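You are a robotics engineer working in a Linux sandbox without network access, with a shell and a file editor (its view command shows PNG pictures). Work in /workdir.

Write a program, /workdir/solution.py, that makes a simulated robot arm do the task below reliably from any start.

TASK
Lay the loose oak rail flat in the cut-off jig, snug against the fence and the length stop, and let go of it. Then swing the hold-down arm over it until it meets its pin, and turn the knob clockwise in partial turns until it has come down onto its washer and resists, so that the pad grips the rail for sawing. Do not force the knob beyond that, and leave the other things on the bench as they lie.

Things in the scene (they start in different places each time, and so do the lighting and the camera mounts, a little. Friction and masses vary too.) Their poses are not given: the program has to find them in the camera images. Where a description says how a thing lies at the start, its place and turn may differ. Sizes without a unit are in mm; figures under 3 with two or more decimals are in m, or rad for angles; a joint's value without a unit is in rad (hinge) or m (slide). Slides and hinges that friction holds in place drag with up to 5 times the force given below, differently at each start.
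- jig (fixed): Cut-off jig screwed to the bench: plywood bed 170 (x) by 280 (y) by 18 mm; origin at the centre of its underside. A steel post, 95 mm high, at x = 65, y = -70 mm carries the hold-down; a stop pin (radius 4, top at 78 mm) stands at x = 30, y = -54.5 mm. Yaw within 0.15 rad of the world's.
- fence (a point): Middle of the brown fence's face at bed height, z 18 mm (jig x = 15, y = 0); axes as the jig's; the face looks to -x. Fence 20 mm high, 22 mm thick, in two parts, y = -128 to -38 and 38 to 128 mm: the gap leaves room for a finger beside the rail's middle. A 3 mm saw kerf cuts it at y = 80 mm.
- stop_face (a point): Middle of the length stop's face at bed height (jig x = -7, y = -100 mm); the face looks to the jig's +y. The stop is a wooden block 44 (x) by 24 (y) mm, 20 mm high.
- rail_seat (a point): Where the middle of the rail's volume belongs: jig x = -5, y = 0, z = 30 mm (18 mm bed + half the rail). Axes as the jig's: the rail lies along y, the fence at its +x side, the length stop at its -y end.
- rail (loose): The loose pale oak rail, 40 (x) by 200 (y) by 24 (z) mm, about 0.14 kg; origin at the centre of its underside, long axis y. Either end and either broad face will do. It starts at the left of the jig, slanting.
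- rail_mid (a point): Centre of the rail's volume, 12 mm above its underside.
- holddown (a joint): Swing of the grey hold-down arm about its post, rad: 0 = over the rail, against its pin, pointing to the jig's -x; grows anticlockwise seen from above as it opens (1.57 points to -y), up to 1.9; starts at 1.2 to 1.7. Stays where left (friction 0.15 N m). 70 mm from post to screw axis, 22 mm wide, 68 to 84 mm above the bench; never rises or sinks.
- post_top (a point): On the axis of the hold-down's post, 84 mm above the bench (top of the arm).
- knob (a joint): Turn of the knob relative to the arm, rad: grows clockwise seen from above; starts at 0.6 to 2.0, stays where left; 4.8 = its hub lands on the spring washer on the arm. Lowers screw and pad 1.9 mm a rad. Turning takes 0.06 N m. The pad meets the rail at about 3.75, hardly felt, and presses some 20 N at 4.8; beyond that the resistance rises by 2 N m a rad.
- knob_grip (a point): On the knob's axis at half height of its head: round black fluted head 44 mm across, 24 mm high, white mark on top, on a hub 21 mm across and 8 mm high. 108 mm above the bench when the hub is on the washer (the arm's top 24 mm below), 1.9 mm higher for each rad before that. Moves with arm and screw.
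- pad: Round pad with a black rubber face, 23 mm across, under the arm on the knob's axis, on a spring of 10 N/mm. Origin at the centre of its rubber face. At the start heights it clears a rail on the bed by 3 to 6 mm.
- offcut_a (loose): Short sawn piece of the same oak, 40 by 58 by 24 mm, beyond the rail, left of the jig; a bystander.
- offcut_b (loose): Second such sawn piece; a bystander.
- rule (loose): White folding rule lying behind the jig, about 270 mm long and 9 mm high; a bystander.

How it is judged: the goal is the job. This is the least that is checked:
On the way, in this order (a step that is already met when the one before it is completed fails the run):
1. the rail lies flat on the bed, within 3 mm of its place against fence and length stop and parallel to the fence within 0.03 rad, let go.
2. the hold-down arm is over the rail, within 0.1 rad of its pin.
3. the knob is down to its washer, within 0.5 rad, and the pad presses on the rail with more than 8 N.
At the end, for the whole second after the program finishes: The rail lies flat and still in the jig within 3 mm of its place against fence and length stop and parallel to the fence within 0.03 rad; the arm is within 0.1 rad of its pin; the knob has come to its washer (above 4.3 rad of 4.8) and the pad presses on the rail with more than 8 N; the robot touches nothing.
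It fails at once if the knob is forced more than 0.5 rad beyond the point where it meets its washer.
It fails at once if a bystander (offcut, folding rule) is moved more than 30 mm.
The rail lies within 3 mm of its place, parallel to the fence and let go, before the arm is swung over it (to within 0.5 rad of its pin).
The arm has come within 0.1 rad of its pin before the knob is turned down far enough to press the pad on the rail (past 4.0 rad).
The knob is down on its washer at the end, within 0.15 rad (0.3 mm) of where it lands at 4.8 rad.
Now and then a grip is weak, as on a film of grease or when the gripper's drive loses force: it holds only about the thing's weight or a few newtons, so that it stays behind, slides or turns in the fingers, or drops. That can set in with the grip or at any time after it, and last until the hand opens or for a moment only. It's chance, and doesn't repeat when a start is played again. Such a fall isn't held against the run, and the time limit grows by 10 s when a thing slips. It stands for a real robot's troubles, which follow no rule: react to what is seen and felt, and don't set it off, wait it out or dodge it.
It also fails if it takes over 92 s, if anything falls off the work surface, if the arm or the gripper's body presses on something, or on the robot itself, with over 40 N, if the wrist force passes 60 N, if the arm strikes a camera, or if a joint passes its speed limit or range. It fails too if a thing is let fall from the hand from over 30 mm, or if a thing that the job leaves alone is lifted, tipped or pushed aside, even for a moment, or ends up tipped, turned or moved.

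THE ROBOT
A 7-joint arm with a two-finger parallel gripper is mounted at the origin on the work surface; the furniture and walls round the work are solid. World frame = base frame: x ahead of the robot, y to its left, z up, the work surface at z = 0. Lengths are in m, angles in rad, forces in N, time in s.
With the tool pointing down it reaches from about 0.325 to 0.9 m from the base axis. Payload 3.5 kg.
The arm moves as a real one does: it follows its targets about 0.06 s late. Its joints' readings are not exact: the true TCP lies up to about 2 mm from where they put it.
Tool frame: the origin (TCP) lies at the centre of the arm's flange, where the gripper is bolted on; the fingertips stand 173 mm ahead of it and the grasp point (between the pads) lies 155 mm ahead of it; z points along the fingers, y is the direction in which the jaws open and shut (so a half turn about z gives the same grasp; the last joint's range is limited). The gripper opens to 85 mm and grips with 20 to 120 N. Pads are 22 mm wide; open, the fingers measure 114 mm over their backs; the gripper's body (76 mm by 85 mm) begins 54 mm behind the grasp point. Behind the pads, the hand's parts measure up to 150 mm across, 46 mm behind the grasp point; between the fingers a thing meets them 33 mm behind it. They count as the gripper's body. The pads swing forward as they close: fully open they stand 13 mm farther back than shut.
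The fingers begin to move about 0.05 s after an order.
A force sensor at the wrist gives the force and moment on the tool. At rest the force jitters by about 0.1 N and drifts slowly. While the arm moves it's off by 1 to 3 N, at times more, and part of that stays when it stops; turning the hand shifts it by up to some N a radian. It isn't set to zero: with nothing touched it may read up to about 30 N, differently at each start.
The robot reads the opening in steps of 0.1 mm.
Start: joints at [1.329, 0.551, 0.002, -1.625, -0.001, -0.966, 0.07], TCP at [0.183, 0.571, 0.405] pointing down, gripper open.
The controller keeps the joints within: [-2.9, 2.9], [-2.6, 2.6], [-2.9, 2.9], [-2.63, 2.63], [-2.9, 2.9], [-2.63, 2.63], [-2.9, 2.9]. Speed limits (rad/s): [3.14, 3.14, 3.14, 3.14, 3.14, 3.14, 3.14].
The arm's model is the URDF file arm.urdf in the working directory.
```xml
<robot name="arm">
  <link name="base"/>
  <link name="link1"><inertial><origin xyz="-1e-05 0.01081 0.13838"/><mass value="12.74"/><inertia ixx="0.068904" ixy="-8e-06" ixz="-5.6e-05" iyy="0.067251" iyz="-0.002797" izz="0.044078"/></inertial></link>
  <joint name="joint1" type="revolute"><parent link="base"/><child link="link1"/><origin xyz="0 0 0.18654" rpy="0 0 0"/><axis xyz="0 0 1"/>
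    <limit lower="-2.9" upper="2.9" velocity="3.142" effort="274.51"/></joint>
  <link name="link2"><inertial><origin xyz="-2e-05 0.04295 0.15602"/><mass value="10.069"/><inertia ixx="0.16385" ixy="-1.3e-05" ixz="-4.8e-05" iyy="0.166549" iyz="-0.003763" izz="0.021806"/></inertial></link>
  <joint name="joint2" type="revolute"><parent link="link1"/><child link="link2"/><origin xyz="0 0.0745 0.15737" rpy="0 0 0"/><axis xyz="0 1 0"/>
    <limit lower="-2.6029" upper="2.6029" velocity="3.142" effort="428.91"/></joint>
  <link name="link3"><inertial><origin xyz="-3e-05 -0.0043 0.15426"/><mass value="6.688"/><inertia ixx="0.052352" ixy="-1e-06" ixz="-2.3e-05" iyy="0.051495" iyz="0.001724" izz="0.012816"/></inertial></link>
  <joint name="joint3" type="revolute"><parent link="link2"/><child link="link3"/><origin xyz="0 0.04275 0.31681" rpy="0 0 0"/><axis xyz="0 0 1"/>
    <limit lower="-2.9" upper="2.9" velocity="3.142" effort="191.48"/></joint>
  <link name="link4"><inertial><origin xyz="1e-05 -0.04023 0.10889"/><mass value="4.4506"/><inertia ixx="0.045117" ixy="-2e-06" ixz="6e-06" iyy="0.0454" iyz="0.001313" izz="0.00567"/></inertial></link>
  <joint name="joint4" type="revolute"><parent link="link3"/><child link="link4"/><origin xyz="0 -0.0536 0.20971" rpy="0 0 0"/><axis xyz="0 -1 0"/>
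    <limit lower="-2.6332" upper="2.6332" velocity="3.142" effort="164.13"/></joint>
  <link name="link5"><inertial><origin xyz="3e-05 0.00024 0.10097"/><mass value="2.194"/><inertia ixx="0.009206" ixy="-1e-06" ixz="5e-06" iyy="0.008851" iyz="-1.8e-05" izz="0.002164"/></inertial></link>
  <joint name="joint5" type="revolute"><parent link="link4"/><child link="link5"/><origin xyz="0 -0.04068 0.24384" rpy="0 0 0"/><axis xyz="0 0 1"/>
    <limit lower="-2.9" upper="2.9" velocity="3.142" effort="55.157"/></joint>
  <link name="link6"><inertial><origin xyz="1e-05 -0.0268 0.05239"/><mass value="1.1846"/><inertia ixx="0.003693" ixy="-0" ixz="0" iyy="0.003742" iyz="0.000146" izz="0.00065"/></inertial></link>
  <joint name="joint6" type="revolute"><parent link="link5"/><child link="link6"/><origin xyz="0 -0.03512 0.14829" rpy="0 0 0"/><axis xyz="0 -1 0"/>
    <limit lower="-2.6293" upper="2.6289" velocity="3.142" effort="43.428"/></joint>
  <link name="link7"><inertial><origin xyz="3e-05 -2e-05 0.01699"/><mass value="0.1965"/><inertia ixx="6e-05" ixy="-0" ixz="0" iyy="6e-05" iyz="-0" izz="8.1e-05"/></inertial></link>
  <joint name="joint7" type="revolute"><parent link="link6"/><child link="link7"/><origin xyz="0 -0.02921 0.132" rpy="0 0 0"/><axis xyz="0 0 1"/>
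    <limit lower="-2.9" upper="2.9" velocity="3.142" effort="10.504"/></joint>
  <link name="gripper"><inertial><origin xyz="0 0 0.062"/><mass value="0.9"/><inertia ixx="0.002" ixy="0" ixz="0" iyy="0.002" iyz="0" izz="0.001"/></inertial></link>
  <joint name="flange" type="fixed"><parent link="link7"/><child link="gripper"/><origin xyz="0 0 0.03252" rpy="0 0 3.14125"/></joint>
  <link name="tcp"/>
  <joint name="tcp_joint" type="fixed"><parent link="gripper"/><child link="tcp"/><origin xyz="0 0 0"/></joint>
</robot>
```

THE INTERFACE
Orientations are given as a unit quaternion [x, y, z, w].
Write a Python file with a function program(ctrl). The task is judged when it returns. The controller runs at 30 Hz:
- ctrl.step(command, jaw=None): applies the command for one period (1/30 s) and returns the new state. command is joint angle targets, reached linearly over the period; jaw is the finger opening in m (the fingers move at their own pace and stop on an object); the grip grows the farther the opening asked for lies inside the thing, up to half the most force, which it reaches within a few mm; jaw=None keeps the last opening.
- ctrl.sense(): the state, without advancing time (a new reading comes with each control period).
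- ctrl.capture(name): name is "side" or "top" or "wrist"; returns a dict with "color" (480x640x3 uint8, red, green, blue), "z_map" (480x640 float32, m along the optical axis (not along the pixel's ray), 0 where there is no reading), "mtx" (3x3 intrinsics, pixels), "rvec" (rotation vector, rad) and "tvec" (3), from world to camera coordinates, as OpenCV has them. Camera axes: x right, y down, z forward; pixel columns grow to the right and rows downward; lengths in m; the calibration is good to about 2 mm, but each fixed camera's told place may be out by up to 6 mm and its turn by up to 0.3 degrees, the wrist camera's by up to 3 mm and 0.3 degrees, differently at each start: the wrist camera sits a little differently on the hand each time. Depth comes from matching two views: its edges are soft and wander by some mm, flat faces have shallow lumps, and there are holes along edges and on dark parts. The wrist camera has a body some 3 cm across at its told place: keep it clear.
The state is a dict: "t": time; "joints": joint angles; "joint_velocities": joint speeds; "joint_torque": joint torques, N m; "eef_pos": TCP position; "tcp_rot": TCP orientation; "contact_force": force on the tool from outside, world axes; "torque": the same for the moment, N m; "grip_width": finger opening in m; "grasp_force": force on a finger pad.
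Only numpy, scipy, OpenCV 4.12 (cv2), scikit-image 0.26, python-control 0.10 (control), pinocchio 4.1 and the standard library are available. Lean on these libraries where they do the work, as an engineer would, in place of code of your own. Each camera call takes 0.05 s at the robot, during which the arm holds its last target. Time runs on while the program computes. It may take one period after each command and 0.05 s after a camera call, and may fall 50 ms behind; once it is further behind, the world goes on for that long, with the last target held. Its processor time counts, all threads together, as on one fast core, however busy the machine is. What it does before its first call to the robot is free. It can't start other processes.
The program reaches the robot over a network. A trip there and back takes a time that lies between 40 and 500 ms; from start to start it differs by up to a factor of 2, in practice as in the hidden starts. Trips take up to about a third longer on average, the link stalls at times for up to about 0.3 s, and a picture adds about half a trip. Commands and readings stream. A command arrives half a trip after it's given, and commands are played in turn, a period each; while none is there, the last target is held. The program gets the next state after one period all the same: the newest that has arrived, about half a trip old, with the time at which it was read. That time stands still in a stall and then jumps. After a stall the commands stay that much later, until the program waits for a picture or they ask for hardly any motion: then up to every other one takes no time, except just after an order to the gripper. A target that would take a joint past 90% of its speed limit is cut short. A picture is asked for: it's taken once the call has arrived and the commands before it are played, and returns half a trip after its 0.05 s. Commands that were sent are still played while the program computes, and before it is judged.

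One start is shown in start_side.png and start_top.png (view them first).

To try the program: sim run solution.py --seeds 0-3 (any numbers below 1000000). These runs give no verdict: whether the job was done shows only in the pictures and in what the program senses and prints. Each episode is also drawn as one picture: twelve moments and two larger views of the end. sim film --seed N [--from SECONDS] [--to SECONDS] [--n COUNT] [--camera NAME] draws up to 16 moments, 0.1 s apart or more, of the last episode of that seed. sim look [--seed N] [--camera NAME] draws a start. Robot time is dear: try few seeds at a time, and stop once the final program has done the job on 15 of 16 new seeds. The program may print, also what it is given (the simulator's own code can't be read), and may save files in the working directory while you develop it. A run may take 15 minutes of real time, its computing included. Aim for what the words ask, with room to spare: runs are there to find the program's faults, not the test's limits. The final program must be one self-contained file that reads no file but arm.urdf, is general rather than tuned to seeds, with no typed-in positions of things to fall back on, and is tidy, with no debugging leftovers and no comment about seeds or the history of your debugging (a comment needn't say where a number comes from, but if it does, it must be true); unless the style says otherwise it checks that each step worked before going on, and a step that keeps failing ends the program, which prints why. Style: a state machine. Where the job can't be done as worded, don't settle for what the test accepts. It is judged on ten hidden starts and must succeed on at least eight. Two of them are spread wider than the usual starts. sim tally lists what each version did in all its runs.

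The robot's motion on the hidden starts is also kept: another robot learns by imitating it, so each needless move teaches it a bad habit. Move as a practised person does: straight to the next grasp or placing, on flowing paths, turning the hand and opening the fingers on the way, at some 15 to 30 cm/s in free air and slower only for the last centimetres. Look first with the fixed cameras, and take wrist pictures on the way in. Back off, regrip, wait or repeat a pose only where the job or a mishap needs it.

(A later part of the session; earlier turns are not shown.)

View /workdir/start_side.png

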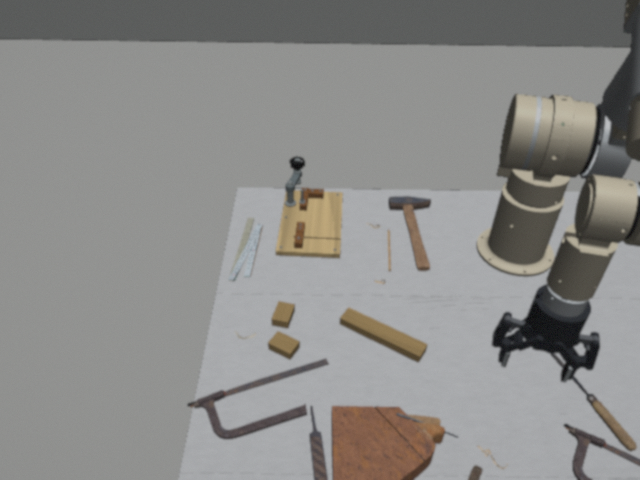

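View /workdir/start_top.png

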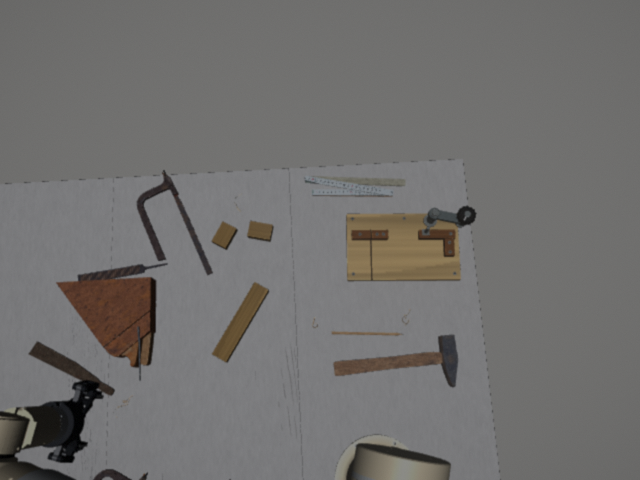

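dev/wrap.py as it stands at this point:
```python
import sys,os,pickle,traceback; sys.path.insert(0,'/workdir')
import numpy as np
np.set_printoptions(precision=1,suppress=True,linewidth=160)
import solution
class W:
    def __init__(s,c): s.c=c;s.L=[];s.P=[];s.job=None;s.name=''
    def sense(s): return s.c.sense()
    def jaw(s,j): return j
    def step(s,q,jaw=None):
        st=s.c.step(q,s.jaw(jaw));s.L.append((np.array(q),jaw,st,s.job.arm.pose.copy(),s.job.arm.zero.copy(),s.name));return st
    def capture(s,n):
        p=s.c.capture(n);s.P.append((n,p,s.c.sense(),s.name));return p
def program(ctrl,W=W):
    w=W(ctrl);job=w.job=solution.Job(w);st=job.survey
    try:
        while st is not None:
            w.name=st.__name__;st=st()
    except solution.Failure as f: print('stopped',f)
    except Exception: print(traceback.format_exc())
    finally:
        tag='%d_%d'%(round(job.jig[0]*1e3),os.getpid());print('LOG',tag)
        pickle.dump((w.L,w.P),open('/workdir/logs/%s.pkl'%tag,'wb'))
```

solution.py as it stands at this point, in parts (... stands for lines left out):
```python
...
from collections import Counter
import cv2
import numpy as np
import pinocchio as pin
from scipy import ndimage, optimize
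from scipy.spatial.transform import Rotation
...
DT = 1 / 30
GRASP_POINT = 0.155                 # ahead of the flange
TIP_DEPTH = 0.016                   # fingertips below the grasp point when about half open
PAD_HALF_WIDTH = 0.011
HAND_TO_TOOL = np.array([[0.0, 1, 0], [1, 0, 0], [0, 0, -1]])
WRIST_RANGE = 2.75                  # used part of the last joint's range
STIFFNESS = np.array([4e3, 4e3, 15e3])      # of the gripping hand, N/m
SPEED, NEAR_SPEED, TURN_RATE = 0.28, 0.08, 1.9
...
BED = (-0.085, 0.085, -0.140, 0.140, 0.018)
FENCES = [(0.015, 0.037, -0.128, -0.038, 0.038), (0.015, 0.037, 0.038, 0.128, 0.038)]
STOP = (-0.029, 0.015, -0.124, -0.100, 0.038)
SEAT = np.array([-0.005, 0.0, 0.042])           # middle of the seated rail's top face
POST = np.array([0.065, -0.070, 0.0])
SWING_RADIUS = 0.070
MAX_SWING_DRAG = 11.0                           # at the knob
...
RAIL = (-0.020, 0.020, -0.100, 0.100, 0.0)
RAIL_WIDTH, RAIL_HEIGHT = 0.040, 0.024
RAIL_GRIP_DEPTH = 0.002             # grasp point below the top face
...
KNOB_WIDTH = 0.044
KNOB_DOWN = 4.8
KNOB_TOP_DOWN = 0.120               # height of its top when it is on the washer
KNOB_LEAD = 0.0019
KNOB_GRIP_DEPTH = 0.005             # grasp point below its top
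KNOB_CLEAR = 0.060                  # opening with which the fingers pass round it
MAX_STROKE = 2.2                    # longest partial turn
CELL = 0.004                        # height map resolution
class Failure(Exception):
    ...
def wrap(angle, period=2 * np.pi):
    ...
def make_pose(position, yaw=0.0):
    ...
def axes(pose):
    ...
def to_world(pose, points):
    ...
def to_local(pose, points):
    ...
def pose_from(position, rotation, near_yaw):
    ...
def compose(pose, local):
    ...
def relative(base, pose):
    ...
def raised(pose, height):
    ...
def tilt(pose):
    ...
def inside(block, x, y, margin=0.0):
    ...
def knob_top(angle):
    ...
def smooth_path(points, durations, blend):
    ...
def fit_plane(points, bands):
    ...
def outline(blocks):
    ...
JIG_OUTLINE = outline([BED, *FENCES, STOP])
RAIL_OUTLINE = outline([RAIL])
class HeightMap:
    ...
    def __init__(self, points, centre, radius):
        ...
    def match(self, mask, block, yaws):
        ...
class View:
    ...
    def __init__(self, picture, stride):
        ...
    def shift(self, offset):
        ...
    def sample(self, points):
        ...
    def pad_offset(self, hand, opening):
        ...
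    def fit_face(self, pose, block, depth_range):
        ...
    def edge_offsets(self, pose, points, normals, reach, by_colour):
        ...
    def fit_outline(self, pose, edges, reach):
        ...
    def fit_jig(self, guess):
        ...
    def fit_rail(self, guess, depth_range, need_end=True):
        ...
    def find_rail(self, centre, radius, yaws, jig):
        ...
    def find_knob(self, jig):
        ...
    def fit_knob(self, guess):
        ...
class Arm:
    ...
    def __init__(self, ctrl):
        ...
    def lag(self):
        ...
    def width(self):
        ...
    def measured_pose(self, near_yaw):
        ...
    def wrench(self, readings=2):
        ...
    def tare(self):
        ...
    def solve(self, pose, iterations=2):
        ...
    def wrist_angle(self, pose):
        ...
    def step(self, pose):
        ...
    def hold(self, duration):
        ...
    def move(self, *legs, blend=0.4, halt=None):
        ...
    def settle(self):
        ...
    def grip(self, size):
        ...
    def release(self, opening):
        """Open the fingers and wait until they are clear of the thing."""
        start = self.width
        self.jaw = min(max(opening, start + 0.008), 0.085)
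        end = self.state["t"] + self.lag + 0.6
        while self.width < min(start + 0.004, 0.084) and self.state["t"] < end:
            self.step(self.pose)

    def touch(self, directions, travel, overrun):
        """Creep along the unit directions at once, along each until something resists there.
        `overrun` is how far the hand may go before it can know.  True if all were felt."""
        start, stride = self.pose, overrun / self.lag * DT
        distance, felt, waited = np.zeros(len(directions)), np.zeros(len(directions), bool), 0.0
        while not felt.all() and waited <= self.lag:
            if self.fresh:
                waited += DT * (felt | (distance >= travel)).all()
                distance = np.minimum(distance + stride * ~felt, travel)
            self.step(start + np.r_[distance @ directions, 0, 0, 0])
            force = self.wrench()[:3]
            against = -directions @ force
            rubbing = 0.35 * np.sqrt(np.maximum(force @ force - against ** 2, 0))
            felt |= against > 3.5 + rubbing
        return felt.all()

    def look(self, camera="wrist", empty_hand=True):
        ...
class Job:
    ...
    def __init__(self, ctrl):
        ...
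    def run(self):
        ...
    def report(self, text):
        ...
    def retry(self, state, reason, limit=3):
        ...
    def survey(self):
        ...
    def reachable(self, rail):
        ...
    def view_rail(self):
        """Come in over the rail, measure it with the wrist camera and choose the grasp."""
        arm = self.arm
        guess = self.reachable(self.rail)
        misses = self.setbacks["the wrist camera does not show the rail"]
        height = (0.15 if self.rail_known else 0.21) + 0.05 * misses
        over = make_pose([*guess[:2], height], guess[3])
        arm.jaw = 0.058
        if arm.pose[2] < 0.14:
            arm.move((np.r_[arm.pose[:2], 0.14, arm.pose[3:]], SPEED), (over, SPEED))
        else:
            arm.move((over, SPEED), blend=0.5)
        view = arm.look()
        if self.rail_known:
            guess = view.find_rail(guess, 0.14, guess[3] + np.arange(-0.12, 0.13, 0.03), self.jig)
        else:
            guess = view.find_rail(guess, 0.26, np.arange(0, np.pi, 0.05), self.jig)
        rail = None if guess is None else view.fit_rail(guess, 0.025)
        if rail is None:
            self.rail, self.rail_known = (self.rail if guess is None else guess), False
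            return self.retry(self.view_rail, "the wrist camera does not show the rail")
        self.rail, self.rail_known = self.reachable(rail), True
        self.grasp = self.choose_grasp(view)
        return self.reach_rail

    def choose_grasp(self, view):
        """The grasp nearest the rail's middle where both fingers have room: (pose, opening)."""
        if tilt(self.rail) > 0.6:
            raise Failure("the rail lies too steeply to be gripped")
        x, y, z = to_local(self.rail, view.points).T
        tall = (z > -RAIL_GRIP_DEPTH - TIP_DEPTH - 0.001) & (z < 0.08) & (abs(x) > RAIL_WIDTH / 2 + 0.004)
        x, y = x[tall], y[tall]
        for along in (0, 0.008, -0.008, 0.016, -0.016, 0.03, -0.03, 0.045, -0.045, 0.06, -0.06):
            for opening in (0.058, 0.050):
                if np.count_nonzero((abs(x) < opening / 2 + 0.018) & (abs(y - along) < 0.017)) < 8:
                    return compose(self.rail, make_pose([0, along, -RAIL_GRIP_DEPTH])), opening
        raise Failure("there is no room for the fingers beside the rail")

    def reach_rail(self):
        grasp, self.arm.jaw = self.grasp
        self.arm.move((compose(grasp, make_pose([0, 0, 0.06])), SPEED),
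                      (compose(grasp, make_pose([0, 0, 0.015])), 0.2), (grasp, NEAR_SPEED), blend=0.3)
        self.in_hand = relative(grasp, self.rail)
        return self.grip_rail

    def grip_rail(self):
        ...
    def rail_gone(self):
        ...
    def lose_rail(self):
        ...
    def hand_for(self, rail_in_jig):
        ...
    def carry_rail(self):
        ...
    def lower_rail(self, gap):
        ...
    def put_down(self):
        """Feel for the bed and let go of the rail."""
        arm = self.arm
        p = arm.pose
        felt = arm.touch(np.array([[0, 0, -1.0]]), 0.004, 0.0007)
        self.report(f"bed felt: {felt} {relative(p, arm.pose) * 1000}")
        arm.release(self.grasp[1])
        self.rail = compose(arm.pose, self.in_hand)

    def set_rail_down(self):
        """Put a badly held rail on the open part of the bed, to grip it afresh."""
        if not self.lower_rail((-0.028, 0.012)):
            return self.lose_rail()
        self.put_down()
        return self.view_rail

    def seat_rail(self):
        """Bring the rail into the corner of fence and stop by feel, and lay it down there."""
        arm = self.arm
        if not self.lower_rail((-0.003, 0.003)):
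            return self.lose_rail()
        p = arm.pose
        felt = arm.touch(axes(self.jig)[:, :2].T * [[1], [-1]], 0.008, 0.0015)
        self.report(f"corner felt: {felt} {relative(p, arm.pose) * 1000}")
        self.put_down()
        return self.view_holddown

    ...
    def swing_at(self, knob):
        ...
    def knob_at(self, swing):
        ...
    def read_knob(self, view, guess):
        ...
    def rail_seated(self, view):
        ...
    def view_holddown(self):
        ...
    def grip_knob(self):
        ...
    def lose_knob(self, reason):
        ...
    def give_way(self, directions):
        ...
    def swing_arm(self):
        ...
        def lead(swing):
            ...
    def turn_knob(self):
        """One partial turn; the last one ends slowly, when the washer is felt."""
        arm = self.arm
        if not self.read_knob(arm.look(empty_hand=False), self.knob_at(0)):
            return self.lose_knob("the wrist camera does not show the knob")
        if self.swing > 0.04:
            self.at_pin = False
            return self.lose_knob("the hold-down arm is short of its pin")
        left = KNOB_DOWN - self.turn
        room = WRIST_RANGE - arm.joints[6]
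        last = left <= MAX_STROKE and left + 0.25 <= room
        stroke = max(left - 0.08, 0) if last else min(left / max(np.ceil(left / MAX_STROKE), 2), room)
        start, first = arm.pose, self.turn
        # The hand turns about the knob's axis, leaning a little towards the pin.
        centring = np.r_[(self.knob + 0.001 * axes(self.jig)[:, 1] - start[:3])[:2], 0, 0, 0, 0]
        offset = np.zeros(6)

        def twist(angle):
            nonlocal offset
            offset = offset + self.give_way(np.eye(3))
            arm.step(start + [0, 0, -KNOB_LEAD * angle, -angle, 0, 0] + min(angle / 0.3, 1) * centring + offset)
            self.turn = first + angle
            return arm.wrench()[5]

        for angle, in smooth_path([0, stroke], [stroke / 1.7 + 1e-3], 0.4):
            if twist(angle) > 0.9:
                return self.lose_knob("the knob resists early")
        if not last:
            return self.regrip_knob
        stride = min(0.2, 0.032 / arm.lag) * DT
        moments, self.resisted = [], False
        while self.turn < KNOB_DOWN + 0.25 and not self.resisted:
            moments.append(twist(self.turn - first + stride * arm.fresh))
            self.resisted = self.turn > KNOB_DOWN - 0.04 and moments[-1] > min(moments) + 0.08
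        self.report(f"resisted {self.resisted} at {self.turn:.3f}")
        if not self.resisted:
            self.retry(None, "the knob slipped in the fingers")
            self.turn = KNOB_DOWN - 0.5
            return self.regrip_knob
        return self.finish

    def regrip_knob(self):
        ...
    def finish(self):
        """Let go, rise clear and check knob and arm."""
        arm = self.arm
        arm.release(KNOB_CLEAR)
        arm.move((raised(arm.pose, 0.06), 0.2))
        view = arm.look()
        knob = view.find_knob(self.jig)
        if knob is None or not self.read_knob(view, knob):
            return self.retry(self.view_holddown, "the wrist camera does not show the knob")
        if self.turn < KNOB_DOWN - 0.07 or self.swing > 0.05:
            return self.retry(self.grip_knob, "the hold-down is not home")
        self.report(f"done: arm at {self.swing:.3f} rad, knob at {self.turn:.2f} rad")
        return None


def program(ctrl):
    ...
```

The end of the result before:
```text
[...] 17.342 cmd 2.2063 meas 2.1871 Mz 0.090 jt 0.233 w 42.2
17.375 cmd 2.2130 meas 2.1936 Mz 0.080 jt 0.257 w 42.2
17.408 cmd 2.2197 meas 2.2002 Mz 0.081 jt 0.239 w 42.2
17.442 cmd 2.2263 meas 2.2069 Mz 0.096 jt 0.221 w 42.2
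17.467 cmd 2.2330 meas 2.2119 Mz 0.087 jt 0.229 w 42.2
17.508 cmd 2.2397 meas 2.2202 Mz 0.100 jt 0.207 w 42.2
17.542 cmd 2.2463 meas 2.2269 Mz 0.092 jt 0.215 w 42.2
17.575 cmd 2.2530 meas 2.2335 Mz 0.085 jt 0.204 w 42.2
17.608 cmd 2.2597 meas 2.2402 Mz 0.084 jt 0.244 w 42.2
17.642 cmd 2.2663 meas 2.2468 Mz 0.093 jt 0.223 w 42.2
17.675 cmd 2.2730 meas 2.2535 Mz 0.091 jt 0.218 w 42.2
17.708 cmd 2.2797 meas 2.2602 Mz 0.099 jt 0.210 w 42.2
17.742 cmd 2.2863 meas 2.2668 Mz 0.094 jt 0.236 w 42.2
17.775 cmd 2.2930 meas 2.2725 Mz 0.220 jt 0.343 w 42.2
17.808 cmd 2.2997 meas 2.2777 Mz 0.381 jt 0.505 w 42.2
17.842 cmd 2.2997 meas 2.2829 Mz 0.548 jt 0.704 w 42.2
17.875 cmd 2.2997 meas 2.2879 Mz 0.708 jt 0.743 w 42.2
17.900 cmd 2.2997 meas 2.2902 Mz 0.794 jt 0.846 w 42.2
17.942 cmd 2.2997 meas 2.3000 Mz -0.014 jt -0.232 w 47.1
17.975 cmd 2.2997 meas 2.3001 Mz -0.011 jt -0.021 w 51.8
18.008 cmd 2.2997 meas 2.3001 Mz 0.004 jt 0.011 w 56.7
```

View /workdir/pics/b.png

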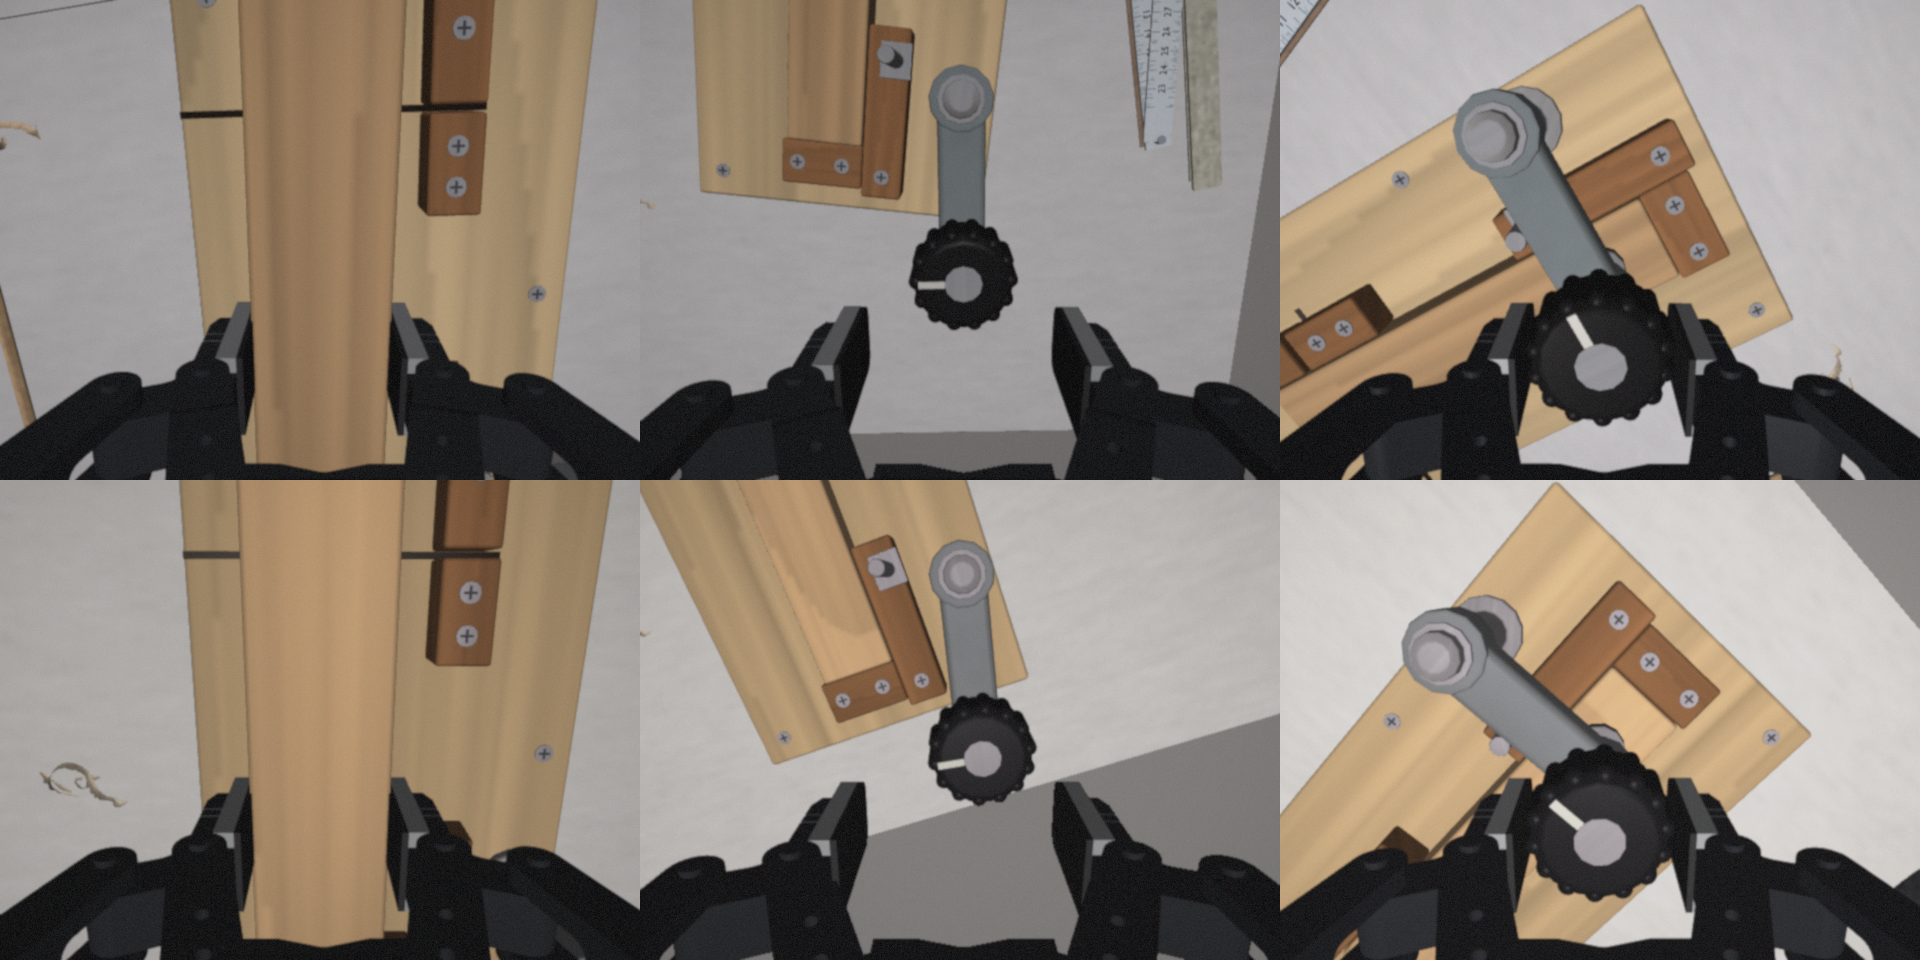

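```bash
cd /workdir; cat > dev/ed2.py <<'E'
s=open('solution.py').read()
def sub(a,b,new):
    global s
    i=s.index(a);j=s.index(b,i);s=s[:i]+new+s[j:]
def rep(a,b):
    global s
    assert a in s,a
    s=s.replace(a,b)
sub('    def touch(','    def look(','''    def touch(self, direction, travel, overrun, threshold):
        """Creep along a unit direction until something resists; False if nothing does.
        `overrun` is how far the hand may go on before the contact can be known."""
        start, before = self.pose, self.wrench()[:3]
        distance, waited = 0.0, 0.0
        while (before - self.wrench()[:3]) @ direction < threshold:
            if waited > self.lag:
                return False
            if self.fresh:
                waited += DT * (distance >= travel)
                distance = min(distance + overrun / self.lag * DT, travel)
            self.step(start + np.r_[distance * direction, 0, 0, 0])
        return True

''')
sub('    def hold(','    def move(','')
rep("felt = arm.touch(np.array([[0, 0, -1.0]]), 0.004, 0.0007)","felt = arm.touch(np.array([0, 0, -1.0]), 0.004, 0.0007, 7.0)")
sub('        if not self.lower_rail((-0.003, 0.003))','        self.put_down()\n        return self.view_holddown','''        if not self.lower_rail((-0.0025, 0.003)):
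            return self.lose_rail()
        p = arm.pose
        across, along, _ = axes(self.jig).T
        fence = arm.touch(across, 0.008, 0.0020, 3.0)
        stop = arm.touch(-along, 0.008, 0.0012, 6.0)
        self.report(f"fence {fence} stop {stop} {relative(p, arm.pose) * 1000}")
''')
rep("max(left - 0.08, 0)","max(left - 0.05, 0)")
rep("min(0.2, 0.032 / arm.lag)","min(0.16, 0.026 / arm.lag)")
rep("0.15 if self.rail_known else 0.21) + 0.05 * misses","0.15 if self.rail_known else 0.18) + 0.05 * misses")
sub('        x, y, z = to_local(self.rail, view.points).T','    def reach_rail','''        x, y, z = to_local(self.rail, view.points).T
        beside = (z > -RAIL_HEIGHT) & (z < 0.09) & (abs(x) > RAIL_WIDTH / 2 + 0.004) & (abs(x) < 0.08)
        x, y, z = abs(x[beside]), y[beside], z[beside]
        for depth in (RAIL_GRIP_DEPTH, RAIL_GRIP_DEPTH - 0.006):
            for along in (0, 0.008, -0.008, 0.016, -0.016, 0.03, -0.03, 0.045, -0.045, 0.06, -0.06):
                for opening in (0.058, 0.050):
                    height = z + depth + TIP_DEPTH          # above the fingertips
                    half_span = np.interp(height, (0, 0.012, 0.06), (opening / 2 + 0.011, opening / 2 + 0.018, 0.08))
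                    half_thickness = np.interp(height, (0.03, 0.065), (0.017, 0.045))
                    if np.count_nonzero((height > -0.001) & (x < half_span) & (abs(y - along) < half_thickness)) < 8:
                        return compose(self.rail, make_pose([0, along, -depth])), opening
        raise Failure("there is no room for the fingers beside the rail")

''')
rep('''        self.report(f"done:''','''        self.jig = view.fit_jig(self.jig)
        self.rail_seated(view)
        self.report(f"done:''')
open('solution.py','w').write(s)
E
python dev/ed2.py; sim run dev/wrap.py --seeds 4-11 | tee out.txt
```

```text
seed 4: ran (61.95 s, 0.64 s of it while the program computed)
  peaks (forces smoothed over 0.04 s; joint_speed as a share of its limit): {'wrist_N': 29.54, 'joint_speed': 0.6}
  printed:
      5.5 s  slip [ 1.  -0.  -1.1 -6.7  2.   0.3]
      6.8 s  bed felt: True [ 0.   0.  -3.1  0.   0.   0. ]
     10.0 s  slip [ 1.5 -0.   1.3 -3.9 -5.1  1.8]
     11.1 s  bed felt: True [ 0.   0.  -1.6  0.   0.   0. ]
     14.4 s  slip [ 1.4 -0.   1.  -2.  -4.2  2.1]
     15.5 s  bed felt: True [ 0.   0.  -1.9  0.  -0.   0. ]
     18.8 s  the wrist camera does not show the jig
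     19.7 s  slip [-0.7 -0.  -2.5 -2.2  3.8 -2.3]
     21.4 s  bed felt: False [ 0.  0. -4.  0. -0.  0.]
     24.7 s  slip [ 1.2 -0.   1.2 -3.7 -3.6  1.6]
     25.9 s  bed felt: True [ 0.   0.  -1.9  0.   0.   0. ]
     28.9 s  the rail slipped out of the fingers
     32.1 s  slip [ 1.6 -1.7  1.   0.6 -5.7  0.8]
     33.7 s  fence True stop True [ 7.4 -3.   0.   0.   0.   0. ]
     34.0 s  bed felt: True [ 0.   0.  -1.6  0.   0.   0. ]
     35.7 s  jig change [ 0.6 -0.6 -0.6  4.  -0.   0. ]
     35.7 s  seat [ 0.5  4.   0.  -2.7  4.  -4. ]
     35.7 s  the rail is not in its seat
     39.5 s  slip [ 0.2 -0.   0.6  1.5 -2.3  1. ]
     41.9 s  fence True stop False [ 7.4 -8.   0.   0.  -0.   0. ]
     42.9 s  bed felt: False [ 0.  0. -4.  0. -0.  0.]
     44.5 s  jig change [ 0.7 -0.6 -0.6  4.5 -0.   0. ]
     44.5 s  seat [ 0.1  4.8  0.1 -2.   4.6 -2.9]
     44.5 s  the rail is not in its seat
     48.0 s  slip [-0.  -0.   0.6  1.1 -2.1  0.2]
     49.7 s  fence True stop True [ 5.9 -4.1  0.   0.  -0.   0. ]
     50.0 s  bed felt: True [ 0.   0.  -1.7  0.  -0.   0. ]
     51.6 s  jig change [ 0.6 -0.6 -0.5  3.8 -0.   0. ]
     51.6 s  seat [ 0.2  1.3 -0.1 -1.   3.6 -6.1]
     51.6 s  knob [  72.8 -139.7  125.4] r 70.09 swing 1.683 turn 1.894 hand [ -0.7  -0.5 -51.7]
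     54.6 s  pin True at -0.060 drag 2.8
     54.8 s  knob [ -4.8 -71.1 125.5] r 69.80 swing 0.016 turn 1.916 hand [5.2 0.1 5.1]
     57.7 s  knob [ -5.3 -71.3 122.7] r 70.30 swing 0.019 turn 3.358 hand [ 0.5 -0.4  5. ]
     59.5 s  resisted True at 4.846
     60.4 s  knob [ -6.2 -70.8 120.1] r 71.24 swing 0.012 turn 4.814 hand [  0.6   0.9 -55. ]
     60.4 s  seat [ 0.2 -0.   0.   6.8  6.6  0.3]
     60.4 s  done: arm at 0.012 rad, knob at 4.81 rad
    LOG 544_1433
seed 5: stopped at 112.01 s: out of time (112.01 s, 0.17 s of it while the program computed)
  peaks (forces smoothed over 0.04 s; joint_speed as a share of its limit): {'wrist_N': 27.81, 'joint_speed': 0.86}
  printed:
    Traceback (most recent call last):
      File "/workdir/dev/wrap.py", line 17, in program
        w.name=st.__name__;st=st()
                              ~~^^
      File "/workdir/solution.py", line 602, in grip_rail
        if arm.grip(RAIL_WIDTH):
           ~~~~~~~~^^^^^^^^^^^^
      File "/workdir/solution.py", line 437, in grip
        self.step(self.pose)
        ~~~~~~~~~^^^^^^^^^^^
      File "/workdir/solution.py", line 404, in step
        previous, self.state = self.state, self.ctrl.step(joints, self.jaw)
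                                           ~~~~~~~~~~~~~~^^^^^^^^^^^^^^^^^^
      File "/workdir/dev/wrap.py", line 10, in step
        st=s.c.step(q,s.jaw(jaw));s.L.append((np.array(q),jaw,st,s.job.arm.pose.copy(),s.job.arm.zero.copy(),s.name));return st
    Over: ended
    
    During handling of the above exception, another exception occurred:
    
    Traceback (most recent call last):
      File "/workdir/dev/wrap.py", line 22, in program
        pickle.dump((w.L,w.P),open('/workdir/logs/%s.pkl'%tag,'wb'))
        ~~~~~~~~~~~^^^^^^^^^^^^^^^^^^^^^^^^^^^^^^^^^^^^^^^^^^^^^^^^^
    OSError: [Errno 27] File too large
      6.0 s  slip [ -0.   -0.   -0.1 -15.4   1.9   1.4]
      7.2 s  bed felt: True [ 0.   0.  -2.5  0.  -0.   0. ]
     10.6 s  slip [  1.4   0.   -9.5  -7.7  -4.5 172. ]
     10.6 s  the rail has moved in the fingers
     11.7 s  bed felt: True [ 0.   0.3 -1.7  0.   0.   0. ]
     15.0 s  slip [ 1.2 -0.   1.4 -8.7 -4.9  1.8]
     16.2 s  bed felt: True [ 0.   0.  -1.4  0.  -0.   0. ]
     19.5 s  slip [ 1.5 -0.  -3.7 -5.6 -4.2 64.5]
     19.5 s  the rail has moved in the fingers
     20.6 s  bed felt: True [ 0.   0.1 -1.5  0.  -0.  -0. ]
     24.0 s  slip [ 1.  -0.   1.  -8.7 -4.7  1.7]
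     25.1 s  bed felt: True [ 0.   0.  -1.5  0.  -0.   0. ]
     28.5 s  slip [  0.9  -0.    1.4 -12.9  -5.8   1.7]
     29.7 s  bed felt: True [ 0.  0. -2.  0.  0.  0.]
     33.1 s  slip [  0.9  -0.    1.3 -13.2  -3.8   2.3]
     34.3 s  bed felt: True [ 0.   0.  -1.4  0.   0.   0. ]
     38.0 s  slip [ 1.6 -0.   1.1 -5.1 -2.5  1.6]
     39.1 s  bed felt: True [ 0.   0.  -1.5  0.  -0.   0. ]
     42.5 s  slip [ 1.9  0.   1.4 -2.7 -4.   1.9]
     43.5 s  bed felt: True [ 0.   0.  -1.2  0.  -0.   0. ]
     46.9 s  slip [ 1.5  0.   1.2 -6.4 -4.2  1.2]
     48.0 s  bed felt: True [ 0.   0.  -1.4  0.  -0.   0. ]
     51.4 s  slip [  1.2   0.    1.4 -10.9  -3.2   1.1]
     53.4 s  bed felt: True [ 0.   0.  -1.2  0.  -0.   0. ]
     56.9 s  slip [ 1.5  0.   1.1 -5.7 -3.4  1.8]
     58.0 s  bed felt: True [ 0.   0.  -1.4  0.   0.   0. ]
     61.4 s  slip [  1.3  -0.    1.4 -10.5  -4.    1.5]
     63.5 s  bed felt: True [ 0.   0.  -1.4  0.   0.   0. ]
     66.8 s  slip [  1.3  -0.    1.4 -10.8  -4.6   1.4]
     68.0 s  bed felt: True [ 0.   0.  -1.7  0.   0.   0. ]
     71.3 s  slip [ 1.4 -0.   1.4 -7.9 -3.3  1.4]
     72.5 s  bed felt: True [ 0.   0.  -2.2  0.  -0.   0. ]
     76.2 s  slip [ 1.4 -0.   1.4 -6.7 -4.4  2.1]
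     77.3 s  bed felt: True [ 0.   0.  -1.5  0.  -0.   0. ]
     80.7 s  slip [  1.    0.    0.8 -11.3  -1.9   2.1]
     81.8 s  bed felt: True [ 0.   0.  -1.7  0.   0.   0. ]
     85.1 s  slip [  1.2  -0.    1.4 -10.6  -1.8   2.1]
     86.1 s  bed felt: True [ 0.   0.  -0.9  0.   0.   0. ]
     89.8 s  slip [ 1.7 -0.   1.5 -3.8 -4.3  1.1]
     90.9 s  bed felt: True [ 0.   0.  -1.5  0.   0.   0. ]
     94.5 s  slip [ 1.4  0.   1.2 -7.6 -4.4  1.5]
     95.5 s  bed felt: True [ 0.   0.  -1.4  0.  -0.   0. ]
     99.4 s  slip [ 1.8 -0.   1.3 -4.2 -5.1  2. ]
    100.5 s  bed felt: True [ 0.   0.  -1.5  0.  -0.   0. ]
    104.1 s  slip [ 1.7 -0.   1.4 -5.4 -6.4  2.2]
    105.2 s  bed felt: True [ 0.   0.  -1.4  0.   0.   0. ]
    108.6 s  slip [ 1.8 -0.   1.1 -2.3 -6.8  2.1]
    109.7 s  bed felt: True [ 0.   0.  -1.5  0.   0.   0. ]
    LOG 505_1434
seed 6: ran (42.12 s, 0.46 s of it while the program computed)
  peaks (forces smoothed over 0.04 s; joint_speed as a share of its limit): {'wrist_N': 27.87, 'joint_speed': 0.62}
  printed:
      5.7 s  slip [ 0.1 -0.  -0.9 -8.7 -1.5  3.4]
      6.9 s  bed felt: True [ 0.   0.  -2.6  0.  -0.   0. ]
     10.2 s  slip [ 1.  -0.   0.5 -7.  -5.2  4. ]
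     11.4 s  bed felt: True [ 0.  0. -2.  0.  0.  0.]
     14.8 s  slip [ 1.3  0.   0.7 -8.1 -6.7  2.7]
     15.9 s  bed felt: True [ 0.   0.  -1.6  0.  -0.   0. ]
     19.4 s  slip [ 1.3 -0.   0.7 -6.2 -6.7  3.7]
     20.7 s  bed felt: True [ 0.  0. -2.  0. -0.  0.]
     24.1 s  slip [ 1.7  0.  -4.  -3.3 -4.1 56.7]
     24.1 s  the rail has moved in the fingers
     25.2 s  bed felt: True [ 0.   0.1 -1.8  0.  -0.  -0. ]
     28.6 s  slip [ 1.5  0.   0.7 -4.9 -6.9  3.6]
     29.7 s  bed felt: True [ 0.   0.  -1.8  0.   0.   0. ]
     32.9 s  the rail slipped out of the fingers
     36.0 s  slip [ 1.8 -0.4  0.8 -1.7 -9.6  0.7]
     37.6 s  fence True stop True [ 7.9 -2.5  0.   0.   0.   0. ]
     37.9 s  bed felt: True [ 0.   0.  -1.3  0.   0.   0. ]
     39.5 s  jig change [ 1.9 -0.4 -0.2  3.6 -0.   0. ]
     39.5 s  seat [ 0.2  2.1 -0.  -0.3  6.5 -1.3]
     39.5 s  the rail is not in its seat
    stopped there is no room for the fingers beside the rail
    LOG 511_1435
seed 7: ran (20.87 s, 0.24 s of it while the program computed)
  peaks (forces smoothed over 0.04 s; joint_speed as a share of its limit): {'wrist_N': 21.07, 'joint_speed': 0.6}
  printed:
      5.7 s  slip [ 0.8 -1.2 -1.2 -3.1  3.   0.9]
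      7.9 s  fence True stop True [ 7.4 -7.7  0.   0.  -0.   0. ]
      8.3 s  bed felt: True [ 0.   0.  -2.1  0.  -0.   0. ]
     10.0 s  jig change [ 1.5 -0.6 -0.8  3.2 -0.   0. ]
     10.0 s  seat [ 0.4  0.1 -0.  -4.7 -0.4 -3.6]
     10.0 s  knob [  73.2 -139.5  125.7] r 70.00 swing 1.689 turn 1.699 hand [  3.7  -0.5 -51.7]
     13.5 s  pin True at -0.142 drag 8.0
     13.8 s  knob [ -5.6 -70.8 125.9] r 70.57 swing 0.011 turn 1.716 hand [10.9 -1.6  5.4]
     16.7 s  knob [ -6.3 -71.1 122.9] r 71.28 swing 0.016 turn 3.260 hand [-0.1 -1.4  5.4]
     18.5 s  resisted True at 4.841
     19.5 s  knob [ -6.8 -70.  120.1] r 71.79 swing 0.000 turn 4.802 hand [  0.4   0.1 -54.6]
     19.5 s  done: arm at 0.000 rad, knob at 4.80 rad
    LOG 571_1432
seed 8: stopped at 112.01 s: out of time (112.01 s, 0.36 s of it while the program computed)
  peaks (forces smoothed over 0.04 s; joint_speed as a share of its limit): {'wrist_N': 22.12, 'joint_speed': 0.51}
  printed:
    Traceback (most recent call last):
      File "/workdir/dev/wrap.py", line 17, in program
        w.name=st.__name__;st=st()
                              ~~^^
      File "/workdir/solution.py", line 595, in reach_rail
        self.arm.move((compose(grasp, make_pose([0, 0, 0.06])), SPEED),
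        ~~~~~~~~~~~~~^^^^^^^^^^^^^^^^^^^^^^^^^^^^^^^^^^^^^^^^^^^^^^^^^^
      File "/workdir/solution.py", line 416, in move
        self.step(pose)
        ~~~~~~~~~^^^^^^
      File "/workdir/solution.py", line 404, in step
        previous, self.state = self.state, self.ctrl.step(joints, self.jaw)
                                           ~~~~~~~~~~~~~~^^^^^^^^^^^^^^^^^^
      File "/workdir/dev/wrap.py", line 10, in step
        st=s.c.step(q,s.jaw(jaw));s.L.append((np.array(q),jaw,st,s.job.arm.pose.copy(),s.job.arm.zero.copy(),s.name));return st
    Over: ended
    
    During handling of the above exception, another exception occurred:
    
    Traceback (most recent call last):
      File "/workdir/dev/wrap.py", line 22, in program
        pickle.dump((w.L,w.P),open('/workdir/logs/%s.pkl'%tag,'wb'))
        ~~~~~~~~~~~^^^^^^^^^^^^^^^^^^^^^^^^^^^^^^^^^^^^^^^^^^^^^^^^^
    OSError: [Errno 27] File too large
      5.7 s  slip [-0.6 -1.2 -0.1  1.3 -2.3  1.4]
      7.0 s  bed felt: True [ 0.   0.  -2.3  0.  -0.   0. ]
     10.4 s  slip [ 0.7 -0.   1.5  3.3 -6.7  1.6]
     11.6 s  bed felt: True [ 0.   0.  -1.6  0.  -0.   0. ]
     15.2 s  slip [ 0.8 -0.   0.3  1.3 -3.5  2.5]
     16.5 s  bed felt: True [ 0.   0.  -2.2  0.  -0.   0. ]
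     20.0 s  slip [ 1.1 -0.   1.2  1.3 -6.1  2.8]
     21.2 s  bed felt: True [ 0.   0.  -1.6  0.   0.   0. ]
     24.6 s  slip [ 1.2 -0.   1.4  1.9 -3.1  1.9]
     25.7 s  bed felt: True [ 0.   0.  -1.5  0.  -0.   0. ]
     28.9 s  the rail slipped out of the fingers
     31.9 s  the rail slipped out of the fingers
     35.0 s  slip [ 1.4  0.3  1.5  0.3 -5.4  1.3]
     36.1 s  bed felt: True [ 0.   0.  -1.3  0.  -0.   0. ]
     39.4 s  slip [ 1.2 -0.   1.1  1.  -4.   2.2]
     40.8 s  bed felt: True [ 0.   0.  -2.2  0.   0.   0. ]
     44.2 s  slip [ 1.3 -0.   1.2  1.6 -4.   2.3]
     45.3 s  bed felt: True [ 0.   0.  -1.5  0.  -0.   0. ]
     48.6 s  slip [ 1.4 -0.   1.6 -0.2 -4.4  2.4]
     50.2 s  bed felt: True [-0.  0. -1.  0.  0.  0.]
     53.6 s  slip [ 1.3 -0.   1.4  2.  -4.9  2.1]
     54.8 s  bed felt: True [ 0.   0.  -1.7  0.   0.   0. ]
     58.2 s  slip [ 1.2 -0.   1.1  0.6 -4.5  2.7]
     59.3 s  bed felt: True [ 0.   0.  -1.7  0.   0.   0. ]
     62.7 s  slip [ 1.2 -0.   1.2  1.9 -8.   1.6]
     63.9 s  bed felt: True [ 0.   0.  -1.6  0.   0.   0. ]
     67.2 s  slip [ 1.2 -0.   1.2  1.7 -7.1  1.8]
     68.4 s  bed felt: True [ 0.   0.  -1.7  0.   0.   0. ]
     71.8 s  slip [ 1.2 -0.   1.4  0.4 -4.6  2. ]
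     72.9 s  bed felt: True [ 0.   0.  -1.5  0.  -0.   0. ]
     76.4 s  slip [ 1.2 -0.   1.3 -0.5 -5.2  2.5]
     77.5 s  bed felt: True [-0.  -0.  -1.6  0.  -0.   0. ]
     81.0 s  slip [ 1.2 -0.   1.1 -0.5 -5.4  2.6]
     82.2 s  bed felt: True [ 0.   0.  -1.7  0.  -0.   0. ]
     85.6 s  slip [ 0.6 -0.   0.   1.  -3.8  2.3]
     86.9 s  bed felt: True [ 0.   0.  -2.3  0.   0.   0. ]
     90.4 s  slip [ 1.3 -0.   1.3 -0.2 -3.1  2.6]
     91.6 s  bed felt: True [ 0.   0.  -1.6  0.   0.   0. ]
     95.0 s  slip [ 1.3 -0.   1.2  1.2 -3.9  2.3]
     96.2 s  bed felt: True [ 0.   0.  -1.7  0.  -0.   0. ]
     99.6 s  slip [ 1.2 -0.   1.3  0.2 -6.8  2. ]
    100.7 s  bed felt: True [ 0.   0.  -1.6  0.  -0.   0. ]
    104.1 s  slip [ 1.2 -0.   1.2 -0.  -2.3  2. ]
    105.2 s  bed felt: True [-0.   0.  -1.7  0.   0.   0. ]
    108.7 s  slip [ 1.2 -0.   1.3 -0.  -4.2  2.9]
    109.8 s  bed felt: True [-0.   0.  -1.6  0.   0.   0. ]
    LOG 564_1467
seed 9: stopped at 92.01 s: out of time (92.01 s, 0.17 s of it while the program computed)
  peaks (forces smoothed over 0.04 s; joint_speed as a share of its limit): {'wrist_N': 27.71, 'joint_speed': 0.42}
  printed:
    Traceback (most recent call last):
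      File "/workdir/dev/wrap.py", line 17, in program
        w.name=st.__name__;st=st()
                              ~~^^
      File "/workdir/solution.py", line 668, in set_rail_down
        self.put_down()
        ~~~~~~~~~~~~~^^
      File "/workdir/solution.py", line 659, in put_down
        felt = arm.touch(np.array([0, 0, -1.0]), 0.004, 0.0007, 7.0)
      File "/workdir/solution.py", line 464, in touch
        self.step(start + np.r_[distance * direction, 0, 0, 0])
        ~~~~~~~~~^^^^^^^^^^^^^^^^^^^^^^^^^^^^^^^^^^^^^^^^^^^^^^
      File "/workdir/solution.py", line 404, in step
        previous, self.state = self.state, self.ctrl.step(joints, self.jaw)
                                           ~~~~~~~~~~~~~~^^^^^^^^^^^^^^^^^^
      File "/workdir/dev/wrap.py", line 10, in step
        st=s.c.step(q,s.jaw(jaw));s.L.append((np.array(q),jaw,st,s.job.arm.pose.copy(),s.job.arm.zero.copy(),s.name));return st
    Over: ended
    
    During handling of the above exception, another exception occurred:
    
    Traceback (most recent call last):
      File "/workdir/dev/wrap.py", line 22, in program
        pickle.dump((w.L,w.P),open('/workdir/logs/%s.pkl'%tag,'wb'))
        ~~~~~~~~~~~^^^^^^^^^^^^^^^^^^^^^^^^^^^^^^^^^^^^^^^^^^^^^^^^^
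    OSError: [Errno 27] File too large
      5.9 s  slip [ 0.9 -1.8 -0.4 -8.8  0.7  0.9]
      7.1 s  bed felt: True [ 0.   0.  -2.4  0.   0.   0. ]
     10.3 s  slip [ 1.7 -0.   0.9 -7.2 -2.5  1.8]
     11.5 s  bed felt: True [ 0.  -0.  -1.6  0.   0.  -0. ]
     14.8 s  slip [ 1.4 -0.   0.7 -6.1 -1.   2.8]
     15.8 s  bed felt: True [-0.  -0.  -1.6  0.   0.   0. ]
     19.2 s  slip [ 1.4 -0.   0.9 -5.2 -4.2  2.1]
     20.3 s  bed felt: True [-0.   0.  -1.6  0.  -0.   0. ]
     23.8 s  slip [ 1.5 -0.   1.1 -4.9 -6.1  2.4]
     25.9 s  bed felt: True [ 0.  -0.  -1.9  0.   0.   0. ]
     29.4 s  slip [ 1.4 -0.   1.1 -7.6 -3.2  2.9]
     30.5 s  bed felt: True [ 0.   0.  -1.6  0.  -0.   0. ]
     33.8 s  slip [ 1.5 -0.   0.9 -5.4 -3.   2.6]
     34.9 s  bed felt: True [ 0.   0.  -1.7  0.  -0.   0. ]
     38.5 s  slip [ 1.6 -0.   1.  -5.9 -2.9  2.6]
     39.6 s  bed felt: True [-0.   0.  -1.6  0.  -0.  -0. ]
     42.9 s  slip [ 1.4 -0.   0.7 -5.9 -4.7  2.9]
     44.0 s  bed felt: True [ 0.  -0.  -1.7  0.   0.   0. ]
     47.4 s  slip [ 1.4 -0.   0.9 -5.8 -4.1  3.1]
     48.4 s  bed felt: True [ 0.   0.  -1.4  0.  -0.  -0. ]
     51.8 s  slip [ 1.4 -0.   0.7 -5.9 -2.5  2.3]
     52.9 s  bed felt: True [ 0.   0.  -1.7  0.   0.   0. ]
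     56.2 s  slip [ 1.5 -0.   0.9 -6.  -2.1  2.1]
     57.3 s  bed felt: True [-0.   0.  -1.6  0.   0.   0. ]
     61.0 s  slip [-0.8 -0.  -1.2 -6.6  4.   2.2]
     62.3 s  bed felt: True [ 0.   0.  -2.9  0.   0.   0. ]
     65.6 s  slip [ 1.3 -0.   1.  -5.9 -3.2  2. ]
     66.9 s  bed felt: True [ 0.   0.  -2.2  0.   0.   0. ]
     70.3 s  slip [ 0.6 -0.   0.1 -6.5  0.1  2.8]
     71.4 s  bed felt: True [ 0.   0.  -1.9  0.   0.   0. ]
     74.8 s  slip [ 1.6 -0.   1.1 -5.9 -1.7  2.5]
     76.9 s  bed felt: True [ 0.   0.  -1.7  0.  -0.   0. ]
     80.2 s  slip [ 1.6 -0.   1.1 -7.3 -3.   2.1]
     82.3 s  bed felt: True [-0.  -0.  -1.6  0.   0.   0. ]
     85.6 s  slip [ 1.6 -0.   0.9 -5.8 -2.   2.3]
     86.7 s  bed felt: True [ 0.   0.  -1.7  0.   0.   0. ]
     90.2 s  slip [ 1.6 -0.   1.1 -6.3 -1.9  2.8]
    LOG 566_1499
seed 10: stopped at 96.64 s: the program stopped with an error, or used up its computing time (96.64 s, 0.51 s of it while the program computed)
  peaks (forces smoothed over 0.04 s; joint_speed as a share of its limit): {'wrist_N': 40.22, 'joint_speed': 0.6}
  printed:
    Traceback (most recent call last):
      File "/workdir/dev/wrap.py", line 22, in program
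        pickle.dump((w.L,w.P),open('/workdir/logs/%s.pkl'%tag,'wb'))
        ~~~~~~~~~~~^^^^^^^^^^^^^^^^^^^^^^^^^^^^^^^^^^^^^^^^^^^^^^^^^
    OSError: [Errno 27] File too large
      5.4 s  slip [ 0.5 -0.5 -0.3 -1.5  0.8  0.9]
      6.7 s  bed felt: True [ 0.   0.  -2.6  0.  -0.   0. ]
     10.0 s  slip [ 1.  -0.   1.3 -0.4 -3.   1.9]
     11.1 s  bed felt: True [ 0.   0.  -1.4  0.  -0.   0. ]
     14.5 s  slip [ 1.1 -0.   1.8  1.3 -3.9  2.9]
     15.6 s  bed felt: True [ 0.   0.  -1.9  0.  -0.   0. ]
     19.0 s  slip [ 1.  -0.   1.3  0.2 -1.7  1.9]
     20.2 s  bed felt: True [ 0.   0.  -1.6  0.   0.   0. ]
     23.5 s  slip [ 0.8 -0.   1.3 -1.3 -4.8  1.3]
     24.5 s  bed felt: True [ 0.   0.  -1.4  0.  -0.   0. ]
     28.1 s  slip [ 0.9 -0.   0.8 -0.1 -0.2  2.2]
     29.2 s  bed felt: True [ 0.   0.  -1.7  0.  -0.   0. ]
     32.6 s  slip [ 0.9 -0.   1.1 -0.6  0.2  1.6]
     33.7 s  bed felt: True [ 0.   0.  -1.7  0.   0.   0. ]
     37.0 s  slip [ 0.9 -0.   1.1 -0.2 -1.1  1.9]
     38.1 s  bed felt: True [ 0.   0.  -1.6  0.  -0.   0. ]
     41.5 s  slip [ 1.1 -0.   1.3  0.7 -2.4  1.7]
     42.6 s  bed felt: True [ 0.   0.  -1.6  0.   0.   0. ]
     46.0 s  slip [ 1.  -0.   1.3  0.8 -1.8  2.2]
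     47.0 s  bed felt: True [ 0.   0.  -1.6  0.  -0.   0. ]
     50.4 s  slip [ 1.1 -0.   1.4  0.6 -0.5  2.1]
     51.4 s  bed felt: True [ 0.   0.  -1.6  0.   0.   0. ]
     54.8 s  slip [ 0.9 -0.   1.1 -0.1 -0.6  1.9]
     55.9 s  bed felt: True [ 0.   0.  -1.7  0.  -0.   0. ]
     59.1 s  the rail slipped out of the fingers
     62.3 s  slip [ 0.9 -0.3  1.4 -2.6 -4.7  1.3]
     64.0 s  fence True stop True [ 7.9 -3.   0.   0.  -0.   0. ]
     64.3 s  bed felt: True [ 0.   0.  -1.6  0.  -0.   0. ]
     65.9 s  jig change [ 0.7 -0.2 -0.3  2.2 -0.   0. ]
     65.9 s  seat [ 0.1  4.1  0.1 -0.4  4.9 -1.7]
     65.9 s  the rail is not in its seat
     69.4 s  slip [-0.3 -0.4  0.6  1.3  2.1  1. ]
     71.0 s  fence True stop True [ 6.4 -3.   0.   0.  -0.   0. ]
     71.3 s  bed felt: True [ 0.   0.  -1.6  0.  -0.   0. ]
     72.9 s  jig change [ 0.7 -0.  -0.2  2.3 -0.   0. ]
     72.9 s  seat [ 0.   2.1  0.  -0.5  6.7 -1.5]
     72.9 s  the rail is not in its seat
     76.4 s  slip [-0.4 -0.   1.1  1.   1.4  0.7]
     78.7 s  fence True stop False [ 6.4 -8.   0.   0.  -0.   0. ]
     79.7 s  bed felt: False [ 0.  0. -4.  0. -0.  0.]
     81.3 s  jig change [ 0.6 -0.1 -0.3  3.3 -0.   0. ]
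     81.3 s  seat [-0.1  3.9  0.  -1.5  3.4 -2.1]
     81.3 s  the rail is not in its seat
     84.8 s  slip [-0.4 -0.   0.7  1.   3.7  0.6]
     86.3 s  fence True stop True [ 6.4 -2.4  0.   0.   0.   0. ]
     86.6 s  bed felt: True [ 0.   0.  -1.6  0.   0.   0. ]
     88.2 s  jig change [ 0.7 -0.2 -0.2  3.  -0.   0. ]
     88.2 s  seat [ 0.1  2.   0.  -1.8  8.7 -1.9]
     88.2 s  knob [  44.7 -137.3  125.8] r 70.32 swing 1.278 turn 1.649 hand [  3.4  -0.  -51.1]
     90.9 s  pin True at -0.053 drag 3.6
     91.1 s  knob [ -4.4 -70.5 126. ] r 69.40 swing 0.007 turn 1.656 hand [3.9 0.6 5.1]
     93.9 s  knob [ -4.4 -70.6 123. ] r 69.37 swing 0.008 turn 3.226 hand [-0.3 -0.3  5.1]
     95.7 s  resisted True at 4.830
     96.6 s  knob [ -4.5 -71.1 120. ] r 69.48 swing 0.015 turn 4.815 hand [ -0.6   1.1 -55.2]
     96.6 s  seat [-0.2 -0.   0.   1.5 -2.3 -0.9]
     96.6 s  done: arm at 0.015 rad, knob at 4.82 rad
    LOG 521_1525
seed 11: stopped at 45.86 s: the force at the wrist passed 60 N (45.86 s, 0.17 s of it while the program computed)
  peaks (forces smoothed over 0.04 s; joint_speed as a share of its limit): {'wrist_N': 61.9, 'joint_speed': 0.45}
  printed:
      5.3 s  slip [ -0.4   0.   -0.7 -16.3   0.2   1.5]
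      6.6 s  bed felt: True [ 0.   0.  -2.9  0.  -0.   0. ]
      9.9 s  slip [ 0.4  0.   0.7 -8.1 -2.5  3.6]
     11.1 s  bed felt: True [ 0.  0. -2.  0.  0.  0.]
     14.3 s  slip [ 0.7 -0.   0.8 -3.3 -2.6  2.5]
     15.5 s  bed felt: True [ 0.  0. -2.  0.  0.  0.]
     18.8 s  slip [ 0.5  0.   1.  -5.9 -6.2  3.8]
     19.9 s  bed felt: True [ 0.   0.  -1.8  0.  -0.   0. ]
     23.2 s  slip [ 0.2  0.   0.8 -7.5 -2.4  2.3]
     24.4 s  bed felt: True [ 0.  0. -2.  0. -0.  0.]
     27.6 s  slip [ 0.7 -0.   0.9 -4.7 -2.5  3.2]
     28.8 s  bed felt: True [ 0.   0.  -1.8  0.  -0.   0. ]
     32.0 s  slip [ 1.  -0.  -4.3 -1.  -9.1 84.1]
     32.0 s  the rail has moved in the fingers
     33.1 s  bed felt: True [ 0.   0.1 -1.6  0.   0.   0. ]
     36.4 s  slip [ 0.5 -0.   1.1 -7.5 -3.8  3.2]
     37.5 s  bed felt: True [ 0.   0.  -1.6  0.  -0.   0. ]
     40.8 s  slip [ 0.3  0.   1.1 -7.3 -3.5  3.8]
     41.9 s  bed felt: True [ 0.   0.  -1.6  0.   0.   0. ]
     45.2 s  slip [ 0.2  0.   0.8 -8.5 -4.2  4.7]
    LOG 498_1534
seed 4 drawn, picture: /workdir/pics/film_17_4.png
seed 5 drawn, picture: /workdir/pics/film_17_5.png
seed 6 drawn, picture: /workdir/pics/film_17_6.png
seed 7 drawn, picture: /workdir/pics/film_17_7.png
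seed 8 drawn, picture: /workdir/pics/film_17_8.png
seed 9 drawn, picture: /workdir/pics/film_17_9.png
seed 10 drawn, picture: /workdir/pics/film_17_10.png
seed 11 drawn, picture: /workdir/pics/film_17_11.png
8 run
```

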